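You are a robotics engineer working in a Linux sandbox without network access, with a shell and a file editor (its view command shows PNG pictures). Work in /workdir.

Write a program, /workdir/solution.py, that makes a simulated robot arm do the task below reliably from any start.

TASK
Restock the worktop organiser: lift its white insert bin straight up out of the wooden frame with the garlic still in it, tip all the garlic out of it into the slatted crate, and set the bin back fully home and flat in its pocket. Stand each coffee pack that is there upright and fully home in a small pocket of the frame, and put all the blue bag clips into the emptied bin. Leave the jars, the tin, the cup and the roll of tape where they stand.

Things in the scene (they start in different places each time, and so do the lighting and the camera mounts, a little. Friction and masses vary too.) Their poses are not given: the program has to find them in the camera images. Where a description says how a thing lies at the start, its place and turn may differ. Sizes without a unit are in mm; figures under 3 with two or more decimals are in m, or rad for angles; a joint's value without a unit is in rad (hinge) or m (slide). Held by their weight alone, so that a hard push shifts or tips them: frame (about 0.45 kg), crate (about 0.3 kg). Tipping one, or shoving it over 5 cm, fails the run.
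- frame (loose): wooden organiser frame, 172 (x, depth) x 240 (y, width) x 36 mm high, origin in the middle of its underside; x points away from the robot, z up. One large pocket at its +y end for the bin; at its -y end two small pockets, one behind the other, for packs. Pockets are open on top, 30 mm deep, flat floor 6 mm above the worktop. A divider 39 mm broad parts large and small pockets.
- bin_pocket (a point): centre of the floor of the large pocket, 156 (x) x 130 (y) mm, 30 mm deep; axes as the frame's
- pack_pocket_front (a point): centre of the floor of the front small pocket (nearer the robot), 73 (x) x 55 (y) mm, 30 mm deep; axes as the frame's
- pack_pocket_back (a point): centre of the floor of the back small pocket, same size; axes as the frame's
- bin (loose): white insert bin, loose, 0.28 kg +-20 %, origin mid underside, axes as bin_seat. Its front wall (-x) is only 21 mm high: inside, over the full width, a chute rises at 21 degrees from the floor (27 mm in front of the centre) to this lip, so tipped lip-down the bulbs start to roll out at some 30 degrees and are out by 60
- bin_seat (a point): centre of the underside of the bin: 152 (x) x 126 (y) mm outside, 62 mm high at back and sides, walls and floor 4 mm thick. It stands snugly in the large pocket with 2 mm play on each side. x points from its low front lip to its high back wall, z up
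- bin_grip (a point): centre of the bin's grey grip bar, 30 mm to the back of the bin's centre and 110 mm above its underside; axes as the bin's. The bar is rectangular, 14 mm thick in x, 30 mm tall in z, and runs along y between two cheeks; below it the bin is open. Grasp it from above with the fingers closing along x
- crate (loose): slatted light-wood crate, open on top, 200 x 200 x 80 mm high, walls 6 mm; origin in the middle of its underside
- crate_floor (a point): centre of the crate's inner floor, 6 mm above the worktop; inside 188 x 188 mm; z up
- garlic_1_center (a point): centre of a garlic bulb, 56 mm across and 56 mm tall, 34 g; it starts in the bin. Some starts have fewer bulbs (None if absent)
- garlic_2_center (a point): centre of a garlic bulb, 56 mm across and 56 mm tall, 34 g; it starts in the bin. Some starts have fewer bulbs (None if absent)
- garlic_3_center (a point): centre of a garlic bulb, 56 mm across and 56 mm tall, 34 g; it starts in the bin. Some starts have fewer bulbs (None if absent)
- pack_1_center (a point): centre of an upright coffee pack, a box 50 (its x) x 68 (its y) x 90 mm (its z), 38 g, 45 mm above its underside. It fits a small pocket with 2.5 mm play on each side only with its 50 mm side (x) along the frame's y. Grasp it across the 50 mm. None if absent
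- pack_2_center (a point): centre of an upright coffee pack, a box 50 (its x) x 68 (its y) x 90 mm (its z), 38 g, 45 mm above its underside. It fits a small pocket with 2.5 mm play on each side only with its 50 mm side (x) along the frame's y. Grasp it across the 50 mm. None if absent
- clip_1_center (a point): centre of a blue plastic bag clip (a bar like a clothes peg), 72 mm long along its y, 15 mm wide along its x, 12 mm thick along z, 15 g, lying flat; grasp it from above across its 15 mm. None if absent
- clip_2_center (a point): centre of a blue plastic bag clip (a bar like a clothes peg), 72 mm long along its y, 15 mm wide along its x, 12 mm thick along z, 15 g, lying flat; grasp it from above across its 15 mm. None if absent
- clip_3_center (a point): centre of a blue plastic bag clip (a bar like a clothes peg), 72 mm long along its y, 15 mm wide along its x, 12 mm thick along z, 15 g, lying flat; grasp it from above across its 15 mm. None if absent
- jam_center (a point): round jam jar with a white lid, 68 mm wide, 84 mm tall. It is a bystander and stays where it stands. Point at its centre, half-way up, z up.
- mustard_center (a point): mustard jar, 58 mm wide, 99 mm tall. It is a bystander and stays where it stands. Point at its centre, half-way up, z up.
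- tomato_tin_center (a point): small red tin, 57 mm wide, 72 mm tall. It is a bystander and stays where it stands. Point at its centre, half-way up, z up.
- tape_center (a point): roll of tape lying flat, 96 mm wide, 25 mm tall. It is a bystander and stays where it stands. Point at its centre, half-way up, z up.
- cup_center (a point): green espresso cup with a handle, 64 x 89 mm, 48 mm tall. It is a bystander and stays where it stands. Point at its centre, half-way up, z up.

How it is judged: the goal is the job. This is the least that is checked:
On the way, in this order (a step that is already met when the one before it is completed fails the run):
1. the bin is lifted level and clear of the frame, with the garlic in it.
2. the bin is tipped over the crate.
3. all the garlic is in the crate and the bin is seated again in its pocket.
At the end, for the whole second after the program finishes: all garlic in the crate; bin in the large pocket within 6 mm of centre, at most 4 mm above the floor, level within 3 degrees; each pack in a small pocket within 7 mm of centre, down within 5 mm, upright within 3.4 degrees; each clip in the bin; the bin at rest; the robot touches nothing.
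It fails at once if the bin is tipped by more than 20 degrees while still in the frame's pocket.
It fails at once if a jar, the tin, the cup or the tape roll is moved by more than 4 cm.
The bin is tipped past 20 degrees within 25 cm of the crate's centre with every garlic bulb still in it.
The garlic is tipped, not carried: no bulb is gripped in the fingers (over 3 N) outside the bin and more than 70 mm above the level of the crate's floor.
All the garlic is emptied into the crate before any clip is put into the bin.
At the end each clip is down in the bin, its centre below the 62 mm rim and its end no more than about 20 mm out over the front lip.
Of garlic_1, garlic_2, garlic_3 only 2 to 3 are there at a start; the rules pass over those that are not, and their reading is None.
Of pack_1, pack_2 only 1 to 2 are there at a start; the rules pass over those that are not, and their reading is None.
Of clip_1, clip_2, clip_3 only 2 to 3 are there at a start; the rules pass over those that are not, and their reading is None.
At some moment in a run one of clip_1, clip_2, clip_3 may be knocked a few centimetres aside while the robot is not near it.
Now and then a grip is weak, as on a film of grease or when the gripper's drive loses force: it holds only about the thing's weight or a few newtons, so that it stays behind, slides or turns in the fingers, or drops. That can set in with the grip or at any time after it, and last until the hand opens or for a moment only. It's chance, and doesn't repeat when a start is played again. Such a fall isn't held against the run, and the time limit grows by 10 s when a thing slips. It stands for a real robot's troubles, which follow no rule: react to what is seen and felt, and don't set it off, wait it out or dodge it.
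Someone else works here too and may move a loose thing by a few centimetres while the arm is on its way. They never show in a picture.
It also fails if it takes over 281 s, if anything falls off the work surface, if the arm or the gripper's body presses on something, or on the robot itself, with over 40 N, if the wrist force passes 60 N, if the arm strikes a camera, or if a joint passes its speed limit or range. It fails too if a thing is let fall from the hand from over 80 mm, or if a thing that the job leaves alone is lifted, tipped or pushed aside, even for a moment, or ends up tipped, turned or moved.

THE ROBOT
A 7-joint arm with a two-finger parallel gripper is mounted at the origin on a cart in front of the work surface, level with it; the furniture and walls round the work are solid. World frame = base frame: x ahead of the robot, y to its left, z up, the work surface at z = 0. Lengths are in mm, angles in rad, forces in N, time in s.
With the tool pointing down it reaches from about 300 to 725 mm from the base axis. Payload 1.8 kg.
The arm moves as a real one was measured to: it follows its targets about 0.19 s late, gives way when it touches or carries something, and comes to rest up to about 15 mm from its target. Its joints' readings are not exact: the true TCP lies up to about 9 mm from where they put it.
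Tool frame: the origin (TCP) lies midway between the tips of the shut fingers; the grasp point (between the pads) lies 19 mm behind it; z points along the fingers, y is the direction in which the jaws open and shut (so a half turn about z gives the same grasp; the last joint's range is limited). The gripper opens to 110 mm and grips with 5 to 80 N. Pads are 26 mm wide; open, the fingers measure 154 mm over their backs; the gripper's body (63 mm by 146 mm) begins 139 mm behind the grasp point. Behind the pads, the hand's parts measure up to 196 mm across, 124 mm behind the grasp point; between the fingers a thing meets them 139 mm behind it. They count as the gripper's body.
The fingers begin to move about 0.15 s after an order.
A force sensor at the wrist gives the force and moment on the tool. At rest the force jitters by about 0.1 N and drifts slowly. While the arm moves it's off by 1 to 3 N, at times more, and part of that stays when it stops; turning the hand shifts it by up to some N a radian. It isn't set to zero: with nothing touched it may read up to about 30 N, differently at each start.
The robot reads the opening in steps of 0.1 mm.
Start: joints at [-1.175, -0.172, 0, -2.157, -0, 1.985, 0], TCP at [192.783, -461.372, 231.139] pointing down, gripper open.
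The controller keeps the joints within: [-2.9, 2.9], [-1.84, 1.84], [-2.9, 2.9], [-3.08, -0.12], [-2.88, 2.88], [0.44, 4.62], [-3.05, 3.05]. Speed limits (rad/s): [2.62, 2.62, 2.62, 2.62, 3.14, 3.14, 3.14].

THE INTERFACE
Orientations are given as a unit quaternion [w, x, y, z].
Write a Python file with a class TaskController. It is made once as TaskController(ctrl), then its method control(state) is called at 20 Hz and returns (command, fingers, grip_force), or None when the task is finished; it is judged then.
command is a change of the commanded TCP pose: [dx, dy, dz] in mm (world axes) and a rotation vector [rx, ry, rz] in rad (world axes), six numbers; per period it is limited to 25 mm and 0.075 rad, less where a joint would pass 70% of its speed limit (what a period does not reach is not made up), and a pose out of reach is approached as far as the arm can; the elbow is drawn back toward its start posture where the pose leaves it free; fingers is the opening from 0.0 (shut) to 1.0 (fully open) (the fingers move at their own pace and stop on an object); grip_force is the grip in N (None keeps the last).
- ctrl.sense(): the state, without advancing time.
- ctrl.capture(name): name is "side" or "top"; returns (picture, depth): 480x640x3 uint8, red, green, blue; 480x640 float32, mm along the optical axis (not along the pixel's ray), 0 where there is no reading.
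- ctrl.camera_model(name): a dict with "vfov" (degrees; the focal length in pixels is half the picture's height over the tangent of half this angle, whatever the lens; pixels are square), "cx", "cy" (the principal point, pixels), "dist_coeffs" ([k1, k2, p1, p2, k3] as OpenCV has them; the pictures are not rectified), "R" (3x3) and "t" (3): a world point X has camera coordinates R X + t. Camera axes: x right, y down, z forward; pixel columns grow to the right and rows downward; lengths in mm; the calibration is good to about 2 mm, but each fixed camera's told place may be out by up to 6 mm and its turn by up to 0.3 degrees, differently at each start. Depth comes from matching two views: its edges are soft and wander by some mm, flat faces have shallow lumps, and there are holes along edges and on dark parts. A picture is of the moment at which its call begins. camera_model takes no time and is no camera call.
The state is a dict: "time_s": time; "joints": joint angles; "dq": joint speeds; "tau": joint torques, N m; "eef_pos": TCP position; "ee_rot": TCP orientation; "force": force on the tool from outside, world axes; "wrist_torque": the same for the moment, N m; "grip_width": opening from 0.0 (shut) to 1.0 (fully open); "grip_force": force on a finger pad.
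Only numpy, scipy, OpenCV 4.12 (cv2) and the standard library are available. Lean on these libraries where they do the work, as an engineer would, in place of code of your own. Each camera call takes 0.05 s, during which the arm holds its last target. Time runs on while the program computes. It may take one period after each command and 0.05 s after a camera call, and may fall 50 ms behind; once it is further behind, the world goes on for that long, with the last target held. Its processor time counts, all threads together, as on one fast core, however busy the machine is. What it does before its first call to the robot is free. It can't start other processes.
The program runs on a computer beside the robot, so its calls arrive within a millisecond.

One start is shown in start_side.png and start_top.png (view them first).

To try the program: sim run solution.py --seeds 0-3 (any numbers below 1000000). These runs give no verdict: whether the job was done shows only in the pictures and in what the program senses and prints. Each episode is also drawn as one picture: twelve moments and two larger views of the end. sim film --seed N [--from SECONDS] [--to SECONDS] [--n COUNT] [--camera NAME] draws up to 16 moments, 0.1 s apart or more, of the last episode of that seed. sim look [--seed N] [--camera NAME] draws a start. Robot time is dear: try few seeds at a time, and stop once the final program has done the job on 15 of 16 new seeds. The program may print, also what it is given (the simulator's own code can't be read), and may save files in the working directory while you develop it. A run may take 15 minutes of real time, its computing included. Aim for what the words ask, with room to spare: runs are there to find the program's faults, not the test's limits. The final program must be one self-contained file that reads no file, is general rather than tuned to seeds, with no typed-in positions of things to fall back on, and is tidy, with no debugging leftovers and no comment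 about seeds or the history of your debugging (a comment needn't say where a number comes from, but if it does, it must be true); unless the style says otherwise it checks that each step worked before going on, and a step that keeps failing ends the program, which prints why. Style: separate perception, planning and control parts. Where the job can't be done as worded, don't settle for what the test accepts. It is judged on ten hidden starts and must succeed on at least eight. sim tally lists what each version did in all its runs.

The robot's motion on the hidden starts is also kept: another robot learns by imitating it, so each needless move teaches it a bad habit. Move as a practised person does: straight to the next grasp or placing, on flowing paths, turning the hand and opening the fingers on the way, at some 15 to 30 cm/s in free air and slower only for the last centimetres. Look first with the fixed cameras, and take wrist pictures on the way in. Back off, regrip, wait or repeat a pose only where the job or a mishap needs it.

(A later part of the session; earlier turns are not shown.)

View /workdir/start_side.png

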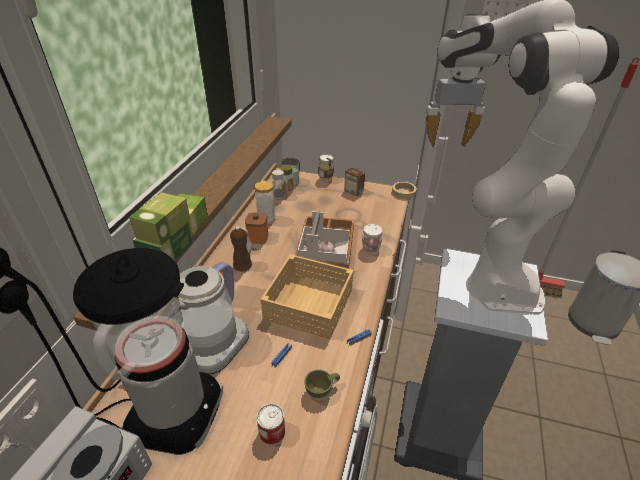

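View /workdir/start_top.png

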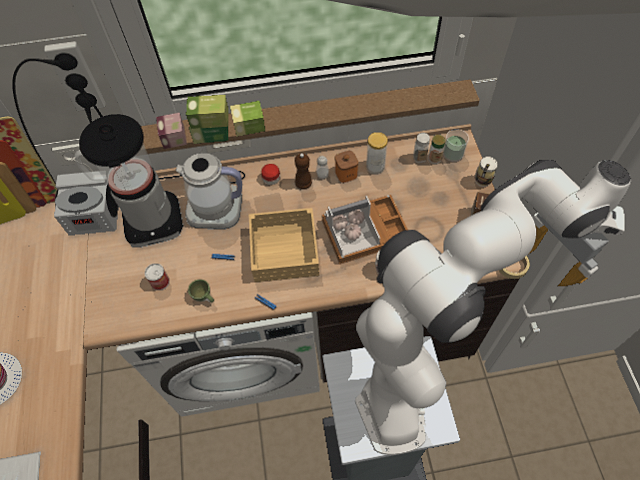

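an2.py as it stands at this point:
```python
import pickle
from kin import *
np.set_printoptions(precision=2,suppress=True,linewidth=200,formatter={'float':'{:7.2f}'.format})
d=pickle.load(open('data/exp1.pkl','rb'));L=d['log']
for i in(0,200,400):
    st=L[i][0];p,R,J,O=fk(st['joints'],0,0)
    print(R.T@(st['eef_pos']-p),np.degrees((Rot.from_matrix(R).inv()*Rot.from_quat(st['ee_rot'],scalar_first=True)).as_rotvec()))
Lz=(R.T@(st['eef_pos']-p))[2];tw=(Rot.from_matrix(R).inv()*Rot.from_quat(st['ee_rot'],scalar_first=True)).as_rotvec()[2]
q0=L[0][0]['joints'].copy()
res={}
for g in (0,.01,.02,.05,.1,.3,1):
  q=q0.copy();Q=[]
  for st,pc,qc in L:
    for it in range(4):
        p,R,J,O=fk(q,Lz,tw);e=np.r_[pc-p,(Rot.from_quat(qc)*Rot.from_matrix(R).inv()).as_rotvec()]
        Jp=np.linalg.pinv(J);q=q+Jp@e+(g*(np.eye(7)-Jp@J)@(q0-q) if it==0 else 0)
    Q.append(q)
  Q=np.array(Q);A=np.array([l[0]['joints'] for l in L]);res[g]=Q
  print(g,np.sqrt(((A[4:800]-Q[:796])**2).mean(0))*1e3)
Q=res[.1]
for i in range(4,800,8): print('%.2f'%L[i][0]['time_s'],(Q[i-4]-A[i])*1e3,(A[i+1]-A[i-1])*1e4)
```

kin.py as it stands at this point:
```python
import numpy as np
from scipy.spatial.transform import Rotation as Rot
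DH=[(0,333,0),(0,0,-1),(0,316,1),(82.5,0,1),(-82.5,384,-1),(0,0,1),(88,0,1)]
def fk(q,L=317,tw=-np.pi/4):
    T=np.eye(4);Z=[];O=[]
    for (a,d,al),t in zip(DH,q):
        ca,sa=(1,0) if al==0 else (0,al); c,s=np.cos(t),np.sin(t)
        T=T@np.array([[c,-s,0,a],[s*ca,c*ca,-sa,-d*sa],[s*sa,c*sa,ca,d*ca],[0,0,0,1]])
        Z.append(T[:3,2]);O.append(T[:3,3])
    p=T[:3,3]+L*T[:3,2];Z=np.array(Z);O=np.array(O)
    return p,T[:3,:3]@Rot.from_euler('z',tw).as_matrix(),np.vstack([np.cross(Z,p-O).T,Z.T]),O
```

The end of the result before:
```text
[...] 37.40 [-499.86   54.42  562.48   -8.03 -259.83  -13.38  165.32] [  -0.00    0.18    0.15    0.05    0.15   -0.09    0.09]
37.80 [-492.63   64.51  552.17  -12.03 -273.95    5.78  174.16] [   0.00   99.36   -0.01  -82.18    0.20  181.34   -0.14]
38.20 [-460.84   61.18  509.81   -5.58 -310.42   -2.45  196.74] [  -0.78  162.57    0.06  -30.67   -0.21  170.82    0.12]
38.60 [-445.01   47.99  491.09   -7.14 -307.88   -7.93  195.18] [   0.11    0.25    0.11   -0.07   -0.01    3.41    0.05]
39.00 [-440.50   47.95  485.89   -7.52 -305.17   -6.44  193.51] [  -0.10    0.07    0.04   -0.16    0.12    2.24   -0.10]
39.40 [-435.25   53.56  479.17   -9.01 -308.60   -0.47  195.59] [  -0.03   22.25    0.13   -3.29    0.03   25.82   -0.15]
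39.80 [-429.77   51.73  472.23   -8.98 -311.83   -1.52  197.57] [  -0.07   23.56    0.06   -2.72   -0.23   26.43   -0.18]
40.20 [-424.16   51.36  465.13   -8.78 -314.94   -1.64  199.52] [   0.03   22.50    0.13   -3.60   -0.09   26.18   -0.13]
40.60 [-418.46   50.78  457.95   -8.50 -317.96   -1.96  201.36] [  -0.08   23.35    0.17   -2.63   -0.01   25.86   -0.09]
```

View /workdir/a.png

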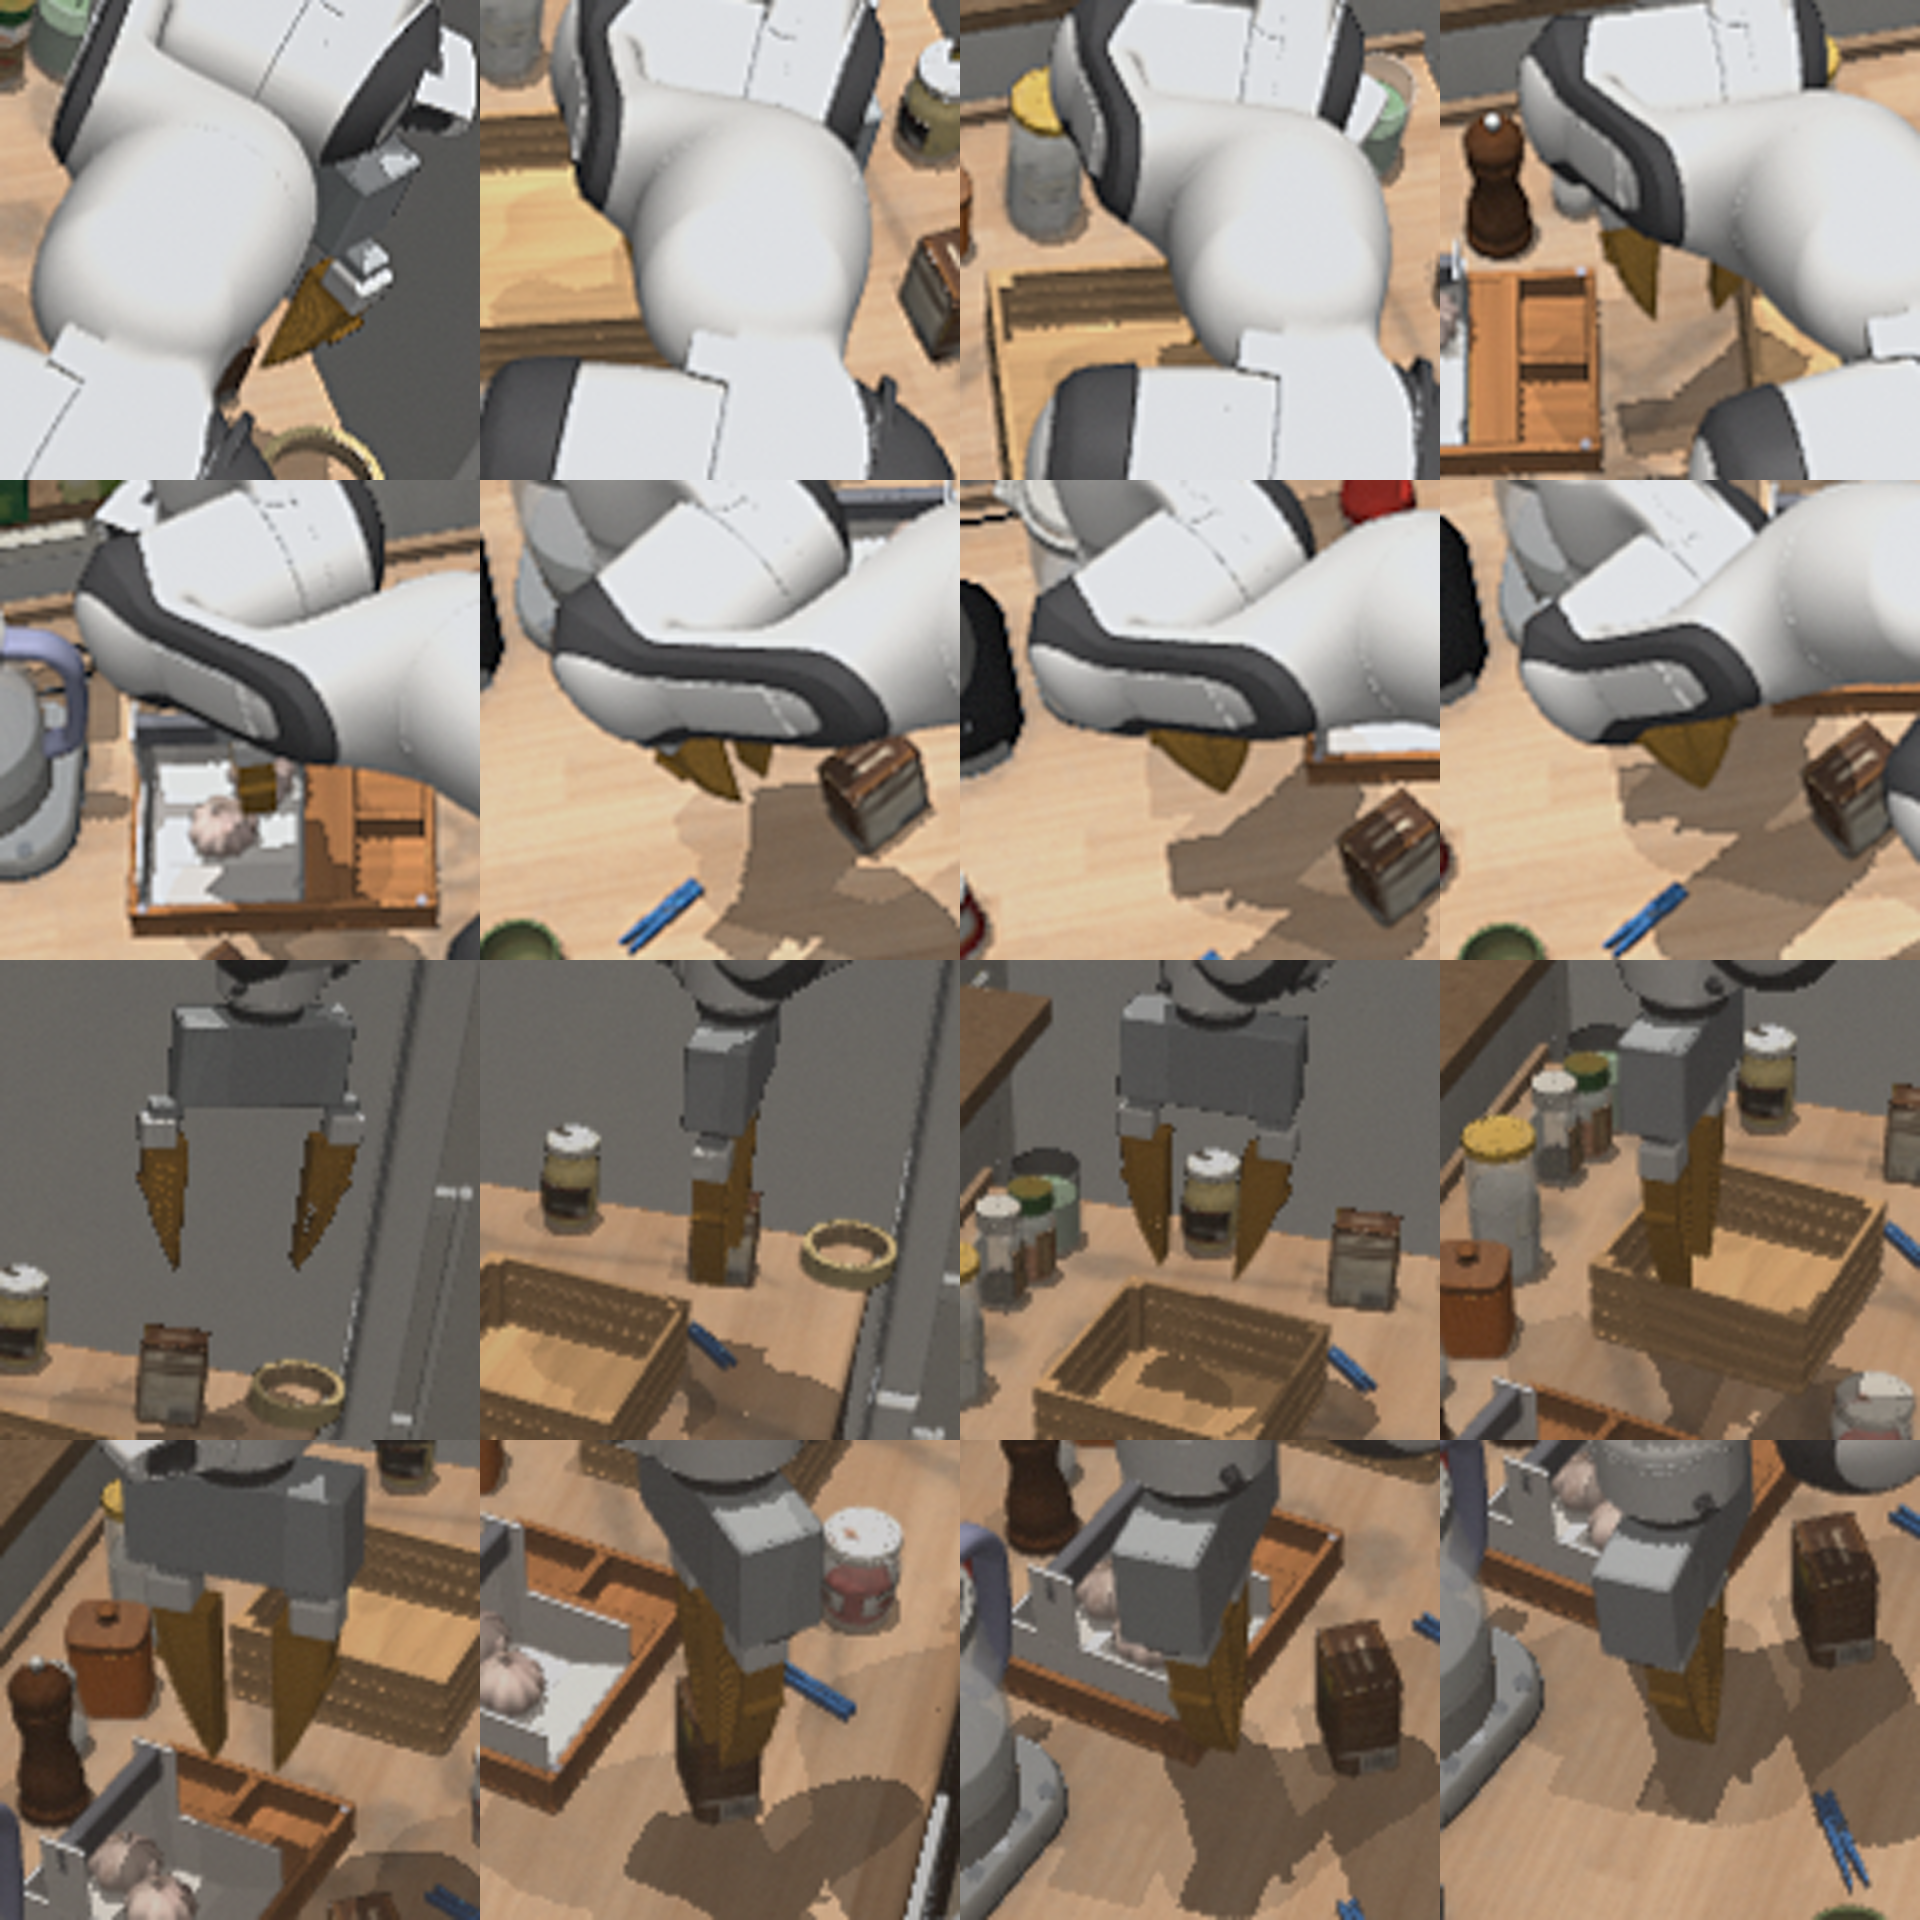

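```bash
cd /workdir; sed -i 's/L=317,tw=-np.pi\/4/L=348.3,tw=0/' kin.py; cat > an2.py <<'E'
import pickle
from kin import *
np.set_printoptions(precision=2,suppress=True,linewidth=220,formatter={'float':'{:6.1f}'.format})
d=pickle.load(open('data/exp1.pkl','rb'));L=d['log']
A=np.array([l[0]['joints'] for l in L]);V=np.array([l[0]['dq'] for l in L])
Q=[]
for i,(st,pc,qc) in enumerate(L):
    q=A[min(i+4,len(L)-1)].copy()
    for it in range(4):
        p,R,J,O=fk(q);e=np.r_[pc-p,(Rot.from_quat(qc)*Rot.from_matrix(R).inv()).as_rotvec()]
        J[:,2]=0;q=q+np.linalg.pinv(J)@e
    Q.append(q)
Q=np.array(Q)
for i in range(4,800,10): print('%5.2f'%L[i][0]['time_s'],(Q[i-4]-A[i])*1e3,(A[i+1]-A[i-1])*1e4,'%.3f %.3f'%(A[i,2],A[i,4]))
E
python3 an2.py
```

```text
 0.30 [   0.0   -0.0    0.0    0.0    0.0    0.0    0.0] [   0.1   -0.2    0.9   -0.0   -0.0   -0.3   -0.0] 0.000 -0.000
 0.80 [   8.8    3.9   -0.0   -2.8    3.6    7.1   19.9] [  79.3   10.9   96.3   -0.0    0.0   -0.2  169.1] 0.020 -0.000
 1.30 [   9.2   16.4    0.0    9.6   13.0   15.3   22.4] [ 179.5   87.0  163.1   11.4   -0.1   78.7  354.7] 0.091 0.000
 1.80 [   5.8   26.2    0.0   23.3    9.0   10.4   21.2] [ 176.0  167.4   83.8  137.0   -0.1   25.8  283.1] 0.158 0.000
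 2.30 [   1.5   16.2    0.0   15.4   -0.3   11.2   17.1] [  60.1   64.2    0.0   60.4    0.2   -0.3   68.0] 0.171 0.000
 2.80 [  -0.1   10.9    0.0    9.5   -0.8   11.4   13.6] [  48.0   -0.0  -52.3    0.6   -0.4    0.2    0.0] 0.156 -0.000
 3.30 [  -0.3   10.9    0.0    9.5   -0.7   11.4   13.5] [  43.5    0.1  -43.6    0.1    0.0    0.0   -0.1] 0.132 -0.000
 3.90 [  -0.4   10.9    0.0    9.5   -0.6   11.4   13.4] [  27.3   -0.1  -25.2    0.0    0.1    0.4    0.4] 0.112 0.000
 4.40 [  -0.3  -14.9   -0.0  -29.1    2.5   27.9  -26.1] [ 105.9   -0.6    0.1  -68.1    0.0   34.8 -347.6] 0.106 0.000
 4.90 [   4.4  -49.8    0.0  -60.1   13.6   34.0  -51.4] [ 194.5 -176.7   51.1 -302.5    0.0  125.0 -695.4] 0.115 -0.000
 5.40 [   2.3  -42.2    0.0  -49.9   22.9   31.5  -58.2] [ 205.0 -116.7   18.1 -219.6   19.0  104.5 -573.7] 0.135 0.005
 5.90 [  -2.6  -32.3   -0.0  -36.3   24.2   26.6  -40.2] [  62.1  -29.0   -0.1  -51.4   -0.0   25.3 -142.6] 0.136 0.009
 6.40 [  -3.9  -29.2   -0.0  -32.9   21.2   25.2  -26.4] [  36.6    0.1  -40.3   -0.0    0.2   -0.1   -2.8] 0.123 0.009
 6.90 [  -3.7  -28.8    0.0  -32.8   16.8   25.3  -22.9] [  32.8   -0.1  -32.8   -0.1    0.0    0.1    0.1] 0.105 0.009
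 7.50 [  -3.5  -28.4    0.0  -32.6   13.0   25.3  -19.8] [  18.7    0.1  -18.5    0.2    0.3    1.0   -0.0] 0.090 0.009
 8.00 [   4.0    6.0    0.0    3.2    8.3   15.4   30.2] [  36.4   22.5    0.3   41.3    0.2   10.8  641.6] 0.086 0.009
 8.50 [   6.6   39.1    0.0   37.2   -3.5   -1.5   72.1] [  47.1  291.6   43.1  320.6   -0.3    0.1 1312.6] 0.107 0.009
 9.00 [   4.2   33.9   -0.0   46.7  -21.6  -35.2   79.1] [  78.8  262.6   -2.6  315.6  -13.2  -42.8 1103.8] 0.112 0.008
 9.50 [   1.8   17.4   -0.0   30.6  -22.6  -32.7   44.8] [  54.5   81.5  -45.0  105.1    0.1  -29.4  278.8] 0.091 0.004
10.00 [   2.1   10.2    0.0   21.3  -19.8  -29.0   23.4] [  22.5   -0.0  -24.2    1.2    0.1   -1.3    3.0] 0.075 0.004
10.50 [   1.8   10.1    0.0   21.2  -17.5  -29.0   21.7] [  18.8    0.2  -19.6    0.4   -0.0    0.1   -0.2] 0.064 0.004
11.10 [   1.6   10.0   -0.0   21.0  -15.7  -28.9   20.2] [  11.6   -0.2   -9.2    0.2    0.0   -0.3   -0.1] 0.055 0.004
11.60 [   5.3   -7.3    0.0   -2.4  -14.8  -20.6  -20.4] [  79.4    0.0   44.1   -0.1   -1.0   -9.4 -469.6] 0.056 0.004
12.10 [   7.1  -39.6    0.0  -39.7  -15.3   -3.8  -51.1] [ 134.3  -87.2  144.9 -109.9   -7.4    0.3 -935.1] 0.114 0.000
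12.60 [   4.1  -32.0    0.0  -35.1  -14.9    5.4  -55.3] [ 150.4  -39.2   81.3  -48.0   -3.6    0.0 -791.0] 0.175 -0.002
13.10 [   0.0  -28.7    0.0  -31.3  -14.4    6.6  -28.6] [  56.1   -0.7   -0.1   -1.2   -0.5    0.2 -212.1] 0.189 -0.003
13.60 [  -1.2  -28.9   -0.0  -31.2  -12.7    6.6  -10.8] [  53.2   -0.1  -58.5    0.0    0.0   -0.0   -9.8] 0.171 -0.003
14.10 [  -1.3  -28.9   -0.0  -31.2  -10.2    6.6  -11.2] [  47.8   -0.8  -48.6   -0.0   -0.1    0.0   -1.9] 0.144 -0.003
14.70 [  -1.3  -28.9    0.0  -31.2   -8.0    6.7  -11.6] [  29.4   -0.5  -27.7    0.2   -0.2    0.1  -15.1] 0.121 -0.003
15.20 [   4.6  -28.2    0.0  -26.5   -7.1   -0.2  -25.0] [ 133.2  -15.5    0.6   -0.1    0.1   -0.1 -468.6] 0.115 -0.003
15.70 [   8.0  -13.1   -0.0    3.4  -11.5  -28.4  -52.7] [ 170.8   -0.1  118.3   57.0    0.0  -21.2 -927.6] 0.153 -0.003
16.20 [   6.2   18.8   -0.0   29.7  -18.0  -32.5  -54.7] [ 155.5   57.4   68.1  137.2  -25.0  -74.7 -790.5] 0.204 -0.010
16.70 [   2.4   14.3   -0.0   26.0  -17.9  -32.6  -27.9] [  54.9   41.7   -0.1   61.6   -3.5  -23.7 -214.3] 0.214 -0.018
17.20 [   1.2    9.6   -0.0   20.3  -14.0  -30.5  -10.4] [  61.5    0.2  -67.4    1.6    0.0   -0.4  -10.9] 0.190 -0.018
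17.70 [   0.6    8.9    0.0   19.7   -8.8  -30.3  -11.8] [  53.7   -0.1  -56.0    1.0    0.0   -0.0   -3.7] 0.159 -0.018
18.30 [   0.2    8.3    0.0   19.2   -4.3  -30.2  -13.3] [  33.4   -0.2  -33.8   -0.1    0.1   -0.1   -0.1] 0.133 -0.018
18.80 [   6.9  -11.3    0.0  -12.6    0.4  -15.8   27.5] [ 130.3   -0.2   -0.5  -24.7   -0.1    0.1  449.7] 0.119 -0.018
19.30 [  10.1  -43.7   -0.0  -53.9    7.0   26.4   49.8] [ 227.9 -104.1   45.6 -172.4    0.3   19.2  944.3] 0.123 -0.018
19.80 [   7.7  -35.5    0.0  -46.5   10.0   30.4   48.5] [ 192.7  -43.2   44.8 -111.2   -0.2   66.5  807.1] 0.153 -0.018
20.30 [   4.0  -30.3    0.0  -38.4   10.4   27.8   25.5] [  58.1   -4.3    0.0  -17.4   -0.2   12.8  208.1] 0.159 -0.018
20.80 [   3.7  -29.6   -0.0  -37.4   11.1   27.4   12.5] [  44.1   -0.7  -49.4    0.3   -0.1    0.2   -0.0] 0.144 -0.018
21.30 [   3.6  -29.5   -0.0  -37.4   12.2   27.4   11.7] [  40.0   -0.4  -40.8    0.2   -0.3   -0.1   -0.1] 0.122 -0.018
21.90 [   3.6  -29.4   -0.0  -37.4   13.1   27.3   11.1] [  24.4    0.1  -25.5    0.1   -0.2    0.7    4.2] 0.103 -0.018
22.40 [   3.3    0.4    0.0  -11.1   10.9   24.1   19.9] [  19.7   21.8  -49.5    0.0   -0.1   49.9  243.0] 0.084 -0.018
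22.90 [   3.9   33.2    0.0   30.3    6.7   11.0   36.4] [  23.0  256.4  -76.3  238.8    0.1   17.4  487.4] 0.052 -0.018
23.40 [   4.2   30.1    0.0   31.8   11.8    6.6   36.4] [  23.6  234.8  -63.7  241.9   14.2   -0.1  408.0] 0.014 -0.017
23.90 [   4.4   15.5    0.0   19.4   12.0   -0.0   23.1] [   1.7   72.0   -9.0   79.7    4.9   -0.1  108.7] -0.004 -0.010
24.40 [   4.2   10.0    0.0   12.2   11.9   -0.5   14.1] [   0.1   -0.0   -0.3    1.0    0.3   -0.0    3.1] -0.005 -0.010
24.90 [   4.2   10.0   -0.0   12.1   11.9   -0.5   13.5] [   0.0   -0.1   -0.1   -0.0    0.2   -0.2    0.6] -0.005 -0.010
25.50 [   3.8   11.0    0.0   13.5   11.9   -1.1   12.8] [   0.2    5.0   -0.1   10.1    0.0    0.0   -0.0] -0.005 -0.010
26.00 [   0.1   13.5   -0.0   18.1   12.4   -7.5    7.9] [  -0.0   24.6   -6.6   33.1    0.0   -0.1    0.2] -0.006 -0.010
26.50 [  -1.4   13.4   -0.0   20.0   13.7  -13.9    2.6] [  -7.5   23.9    0.1   33.1    0.1   -0.1   -0.0] -0.008 -0.010
27.00 [  -1.3   12.8    0.0   21.0   13.8  -19.9   -1.4] [  -4.9   15.5    0.0   19.7    0.1    0.0    0.1] -0.008 -0.010
27.50 [  -0.5    9.8    0.0   17.0   13.8  -19.2   -1.0] [   0.1   -0.1   -0.1    0.1   -0.0    0.0   -0.2] -0.008 -0.010
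28.00 [   4.0   -2.3    0.0   -1.7   13.7  -12.6    3.5] [   0.2    0.1    0.5   -0.1    0.1   -0.0   -0.3] -0.008 -0.010
28.50 [   5.7  -14.3   -0.0  -19.5   12.2   -6.2    9.0] [   0.1    0.0    8.0   -8.9   -0.2    0.1   -0.0] -0.005 -0.010
29.00 [   6.5  -25.0    0.0  -30.2   10.7   -0.5   13.8] [   2.6    0.1    1.8   -5.7   -0.1   -0.0    1.2] -0.002 -0.010
29.50 [   6.7  -24.1    0.0  -28.5   10.6   -1.0   14.2] [   2.3    0.0    2.4    0.0    0.1    0.2    5.7] -0.002 -0.010
30.00 [   6.7  -15.4   -0.0  -15.2    9.8   -5.6   14.7] [  10.0   -0.1    3.1    0.1   -0.1    0.2   12.9] -0.000 -0.010
30.50 [   6.8   -6.6    0.0   -1.7    9.2  -10.3   15.1] [  10.2    0.0    2.5    0.1    0.1   -0.2   12.5] 0.001 -0.010
31.00 [   6.5    1.4   -0.0    9.0    8.8  -14.7   15.0] [   6.4    0.0    0.1    5.5   -0.0    0.1    5.8] 0.002 -0.010
31.50 [   5.5    0.5   -0.0    7.2    8.8  -14.2   14.0] [   0.0   -0.1    0.3   -0.2    0.3    0.1   -0.2] 0.002 -0.010
32.00 [  -0.4   -8.4   -0.0   -6.5    8.9   -9.4    7.8] [   0.3    0.1   -4.5   -0.0   -0.0    0.1    0.0] 0.002 -0.010
32.50 [  -1.2  -17.2    0.0  -20.0   10.0   -4.7    0.9] [  -9.3    0.1   -2.9    0.0    0.1   -0.0   -0.1] -0.001 -0.010
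33.00 [  -1.4  -25.0    0.0  -30.3   10.5   -0.5   -5.0] [  -5.7    0.3    0.0   -5.0    0.2    0.1    0.1] -0.002 -0.010
33.50 [  -1.1  -25.6    0.0  -29.4   10.5   -1.6   -5.0] [   0.1   -0.8    0.2   -0.1   -0.0   -0.2   -0.0] -0.002 -0.010
34.00 [  -1.1  -25.7    0.0  -24.7   10.5  -12.2   -5.0] [   0.2  -15.5   -0.2    0.0    0.0   -0.1    0.1] -0.002 -0.010
34.50 [  -1.1  -24.1   -0.0  -19.7   10.5  -19.8   -5.0] [   0.0  -16.5   -0.1    0.1   -0.0  -16.5   -0.1] -0.002 -0.010
35.00 [  -1.1  -21.0    0.0  -15.1   10.5  -21.5   -5.0] [   0.2  -10.1   -0.2    0.1    0.0   -7.7   -0.2] -0.002 -0.010
35.50 [  -1.1  -19.8    0.0  -15.6   10.5  -19.8   -5.0] [  -0.1   -0.3    0.1    0.0   -0.1   -0.1   -0.1] -0.002 -0.010
36.00 [  -1.1  -14.1    0.0  -18.6   10.5   -9.1   -5.0] [  -0.1   -0.2    0.0  -14.3   -0.2    0.1    0.1] -0.002 -0.010
36.50 [  -1.1   -8.4    0.0  -16.2   10.5    1.6   -5.0] [   0.2    0.2    0.0  -14.0   -0.3   -0.0    0.1] -0.002 -0.010
37.00 [  -1.1   -4.0   -0.0  -14.7   10.5   11.2   -5.0] [  -0.0    5.1   -0.1   -2.9    0.2    0.1    0.1] -0.002 -0.010
37.50 [  -1.1   -4.4   -0.0  -14.6   10.5   11.4   -5.0] [   0.0    2.6   -0.0   -2.3    0.2   -0.0   -0.1] -0.002 -0.010
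38.00 [  -1.1    8.7   -0.0  -17.0   10.7   34.4   -5.1] [  -0.3  189.7    0.0  -93.4    0.2  271.3    0.1] -0.002 -0.010
38.50 [  -0.7   -7.7   -0.0  -16.1   10.8   24.3   -5.2] [  -0.3    0.2   -0.2    0.3    0.1    8.2   -0.2] -0.002 -0.010
39.00 [  -0.7   -6.6   -0.0  -16.3   10.8   24.3   -5.2] [  -0.1    0.1    0.0   -0.2    0.1    2.2   -0.1] -0.002 -0.010
39.50 [  -0.7   -0.6   -0.0  -18.0   10.9   30.6   -5.2] [  -0.0   26.2    0.1   -4.3   -0.2   29.5   -0.0] -0.002 -0.010
40.00 [  -0.7   -1.5    0.0  -18.2   10.9   30.3   -5.3] [   0.3   22.1    0.2   -3.4    0.1   25.8    0.1] -0.002 -0.010
40.50 [  -0.6   -1.2    0.0  -18.0   11.0   30.4   -5.3] [  -0.1   23.5    0.0   -3.1   -0.1   26.1    0.1] -0.002 -0.010
```

```bash
cd /workdir; sed -i '$d' an2.py; cat >> an2.py <<'E'
from scipy.optimize import least_squares
Kq=np.array([40,30,50,25,35,25,10.]);Dq=np.array([4,6,5,5,3,2,1.])
Js=[]
for a in A:
    J=fk(a,107)[2];J[:3]/=1000;Js.append(J)
Js=np.array(Js);T=np.array([l[0]['time_s'] for l in L])
Vs=np.gradient(A,T,axis=0)
def tau(kx,kr,dx,dr,dl):
    Qd=np.array([np.interp(T-dl,T,Q[:,j]) for j in range(7)]).T
    K=np.diag(Kq)+np.einsum('nij,i,nik->njk',Js,[kx]*3+[kr]*3,Js)
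    D=np.diag(Dq)+np.einsum('nij,i,nik->njk',Js,[dx]*3+[dr]*3,Js)
    return np.einsum('njk,nk->nj',K,Qd-A)-np.einsum('njk,nk->nj',D,Vs)
mv=(abs(Vs)>.006);mv[800:]=0;mv[:,[0,2]]=0
def res(x): return (tau(*x[:5])-x[5:12]*np.sign(Vs)-x[12:19]-x[19:26]*Vs)[mv]
r=least_squares(res,np.r_[400,15,37,2,.03,np.ones(7)*.3,np.zeros(14)],loss='soft_l1',f_scale=.05,x_scale='jac')
np.set_printoptions(formatter={'float':'{:6.2f}'.format})
print(r.x[:5],r.x[5:].reshape(3,7),np.std(r.fun))
t=tau(*r.x[:5])
for i in range(4,880,12): print('%5.2f'%T[i],t[i],(Vs[i]*1e3).round().astype(int))
E
python3 an2.py
```

```text
[174.67   8.37   6.55   0.71   0.15] [[-43.72   0.78 -43.94   0.66   0.67   0.76   0.26]
 [ 43.37  -0.42 -25.48  -0.25  -0.03  -0.08  -0.02]
 [ -8.22  -0.42 186.49  -0.72   4.16  -0.33   0.05]] 0.12143537142450737
 0.30 [  0.02   0.00   0.01  -0.00   0.00   0.00   0.00] [0 0 1 0 0 0 0]
 0.90 [  0.68   0.41   0.22  -0.29   0.40   0.33   0.24] [106  25 121   0   0   0 225]
 1.50 [  0.37   0.41   0.07   0.43   0.72   0.45   0.20] [192 138 147  87   0  53 358]
 2.10 [ -0.08   0.22   0.03   0.35   0.15   0.48   0.24] [126 120   6 107   0   3 150]
 2.70 [ -0.26   0.37  -0.03   0.44   0.02   0.45   0.25] [ 46   0 -53   2   0   0   0]
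 3.30 [ -0.24   0.38  -0.04   0.44   0.03   0.44   0.25] [ 44   0 -44   0   0   0   0]
 4.00 [ -0.15   0.34  -0.01   0.33   0.02   0.46   0.15] [ 36   0 -25   0   0   0   0]
 4.60 [  0.32  -1.42   0.50  -0.88   0.23   0.66  -0.28] [ 157  -70    1 -200    0  105 -542]
 5.20 [  0.20  -1.03   0.41  -0.71   0.81   0.66  -0.41] [ 219 -155   38 -279   17  125 -682]
 5.80 [ -0.13  -1.15   0.12  -0.76   0.89   0.67  -0.41] [  95  -43    0  -80    0   40 -225]
 6.40 [ -0.22  -1.21   0.07  -0.91   0.76   0.68  -0.34] [ 37   0 -40   0   0   0  -3]
 7.00 [ -0.23  -1.19   0.04  -0.91   0.56   0.68  -0.29] [ 32   0 -32   0   0   0   0]
 7.70 [ -0.12  -0.92  -0.06  -0.66   0.50   0.64   0.12] [  7   0 -10   0   0  12  78]
 8.30 [  0.41   0.52   0.02   0.20   0.21   0.33   0.26] [  20  220   62  251    0    0 1129]
 8.90 [  0.04   0.16  -0.00   0.18  -0.69  -0.83   0.40] [  82  285    0  330   -2   -4 1214]
 9.50 [ -0.18   0.19  -0.04   0.42  -0.83  -0.84   0.38] [ 55  81 -45 105   0 -29 279]
10.10 [ -0.02   0.36  -0.02   0.58  -0.72  -0.81   0.31] [ 22   0 -23   0   0   0   1]
10.70 [ -0.02   0.36  -0.03   0.57  -0.62  -0.81   0.29] [ 17   0 -18   0   0   0   0]
11.40 [  0.32   0.08   0.28   0.22  -0.67  -0.75  -0.16] [  61    0    0    0    0   -5 -176]
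12.00 [  0.92  -1.46   0.48  -0.82  -0.72  -0.33  -0.28] [ 121  -68  142  -99  -10    0 -881]
12.60 [  0.45  -1.16   0.37  -0.89  -0.75   0.02  -0.38] [ 150  -39   81  -48   -4    0 -791]
13.20 [ -0.10  -1.24   0.05  -0.93  -0.72   0.07  -0.30] [  35    0   -4    0    0    0 -117]
13.80 [ -0.07  -1.27   0.20  -0.91  -0.57   0.08  -0.24] [ 54  -1 -54   0   0   0  -2]
14.40 [  0.07  -1.26  -0.02  -0.91  -0.44   0.08  -0.25] [ 42   0 -42   0   0   0  -1]
15.10 [  0.42  -1.29   0.44  -0.75  -0.37  -0.05  -0.21] [  99  -11    0    0    0    0 -344]
15.70 [  0.83  -0.90   0.55   0.27  -0.61  -0.83  -0.33] [ 171    0  118   57    0  -21 -928]
16.30 [  0.44   0.49   0.37   0.30  -0.80  -0.86  -0.38] [ 144   76   46  139  -24  -64 -692]
16.90 [ -0.10   0.32   0.11   0.47  -0.78  -0.88  -0.27] [ 57  12 -53  17   0  -7 -62]
17.50 [  0.01   0.32   0.23   0.50  -0.48  -0.87  -0.25] [ 59   0 -60   1   0   0  -3]
18.20 [  0.13   0.29   0.04   0.49  -0.23  -0.86  -0.26] [ 25   0 -25   0   0   0   0]
18.80 [  0.54  -0.37   0.48  -0.85   0.14  -0.58   0.21] [130   0   0 -25   0   0 450]
19.40 [  0.67  -1.24   0.57  -0.95   0.48   0.70   0.23] [ 227 -105   62 -182    0   66  978]
20.00 [  0.27  -1.26   0.29  -0.92   0.53   0.69   0.27] [154 -21  13 -64   0  43 581]
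20.60 [  0.11  -1.29   0.20  -1.00   0.49   0.72   0.24] [ 39  -1 -47   0   0   0  12]
21.20 [  0.22  -1.28   0.27  -1.00   0.56   0.72   0.24] [ 42   0 -42   0   0   0   0]
21.90 [  0.25  -1.27   0.22  -1.00   0.60   0.71   0.23] [ 24   0 -25   0   0   1   4]
22.50 [  0.15   0.68   0.19   0.16   0.47   0.50   0.25] [ 18  66 -55  18   0  66 307]
23.10 [  0.18   0.27   0.27   0.06   0.46   0.46   0.32] [ 26 273 -78 267   0   2 500]
23.70 [  0.32   0.15   0.27   0.22   0.59   0.17   0.33] [ 10 143 -32 153  14   0 230]
24.30 [  0.39   0.40   0.23   0.38   0.58   0.05   0.28] [0 0 0 3 0 0 6]
24.90 [  0.39   0.40   0.24   0.38   0.58   0.05   0.27] [0 0 0 0 0 0 1]
25.60 [  0.19   0.49   0.12   0.40   0.57  -0.02   0.25] [ 0 13  0 21  0  0  0]
26.20 [ -0.13   0.46  -0.04   0.40   0.60  -0.25   0.16] [ 0 24 -7 33  0  0  0]
26.80 [ -0.17   0.48  -0.08   0.42   0.60  -0.50   0.07] [-9 24  0 34  0  0  0]
27.40 [ -0.11   0.48  -0.03   0.45   0.59  -0.56   0.05] [0 0 0 1 0 0 0]
28.00 [  0.50   0.03   0.34  -0.32   0.61  -0.45   0.10] [0 0 0 0 0 0 0]
28.60 [  0.66  -0.54   0.39  -0.85   0.56  -0.29   0.20] [  0   0   7 -12   0   0   0]
29.20 [  0.65  -1.02   0.39  -0.92   0.53  -0.16   0.25] [0 0 0 0 0 0 0]
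29.80 [  0.70  -0.81   0.43  -0.55   0.51  -0.21   0.25] [11  0  4  0  0  0 15]
30.40 [  0.70  -0.48   0.43   0.01   0.48  -0.28   0.26] [10  0  2  0  0  0 12]
31.00 [  0.62  -0.09   0.38   0.30   0.45  -0.39   0.26] [6 0 0 5 0 0 6]
31.60 [  0.34  -0.19   0.20   0.12   0.44  -0.37   0.23] [0 0 0 0 0 0 0]
32.20 [ -0.19  -0.52  -0.10  -0.44   0.44  -0.29   0.13] [-6  0 -6  0  0  0  0]
32.80 [ -0.16  -0.88  -0.07  -0.93   0.44  -0.20  -0.01] [-9  0 -3 -5  0  0  0]
33.40 [ -0.09  -1.02  -0.02  -0.92   0.44  -0.16  -0.03] [0 0 0 0 0 0 0]
34.00 [ -0.10  -1.13  -0.02  -0.68   0.43  -0.51  -0.03] [  0 -15   0   0   0   0   0]
34.60 [ -0.10  -1.09  -0.03  -0.48   0.43  -0.68  -0.03] [  0 -17   0   0   0 -18   0]
35.20 [ -0.10  -1.00  -0.02  -0.42   0.43  -0.70  -0.03] [ 0  0  0  0  0 -1  0]
35.80 [ -0.09  -0.43  -0.02  -0.81   0.44  -0.54  -0.03] [ 0  0  0 -4  0  0  0]
36.40 [ -0.09  -0.03  -0.02  -0.73   0.44  -0.14  -0.03] [  0   0   0 -14   0   0   0]
37.00 [ -0.09   0.17  -0.01  -0.69   0.44   0.20  -0.04] [ 0  5  0 -3  0  0  0]
37.60 [ -0.09   0.45  -0.01  -0.85   0.44   0.42  -0.04] [  0  17   0 -14   0   0   0]
38.20 [ -0.09  -0.35  -0.02  -0.54   0.44   0.59  -0.03] [ -1 163   0 -31   0 171   0]
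38.80 [ -0.07  -0.34  -0.01  -0.37   0.44   0.67  -0.03] [0 0 0 0 0 0 0]
39.40 [ -0.07   0.36  -0.00  -0.81   0.44   0.75  -0.03] [ 0 22  0 -3  0 26  0]
40.00 [ -0.07   0.26  -0.01  -0.77   0.45   0.74  -0.03] [ 0 22  0 -3  0 26  0]
40.60 [ -0.07   0.27  -0.01  -0.77   0.45   0.74  -0.03] [ 0 23  0 -3  0 26  0]
41.20 [ -0.06   0.75   0.00  -0.95   0.45   0.83  -0.03] [0 0 0 0 0 0 0]
41.80 [ -0.06   2.11   0.00  -1.50   0.45   1.04  -0.03] [ 0  0  0 -2  0  4  0]
42.40 [ -0.06   3.47   0.00  -2.04   0.45   1.25  -0.03] [ 0  0  0 -2  0  4  0]
43.00 [ -0.06   3.81   0.01  -2.18   0.45   1.31  -0.03] [0 0 0 0 0 0 0]
43.70 [ -0.06   1.87  -0.00  -1.34   0.45   0.90  -0.03] [  0 -10   0   0   0   0   0]
44.30 [ -0.05   0.32   0.00  -0.42   0.43  -0.53  -0.03] [   0 -256    0   59    0 -268    0]
```

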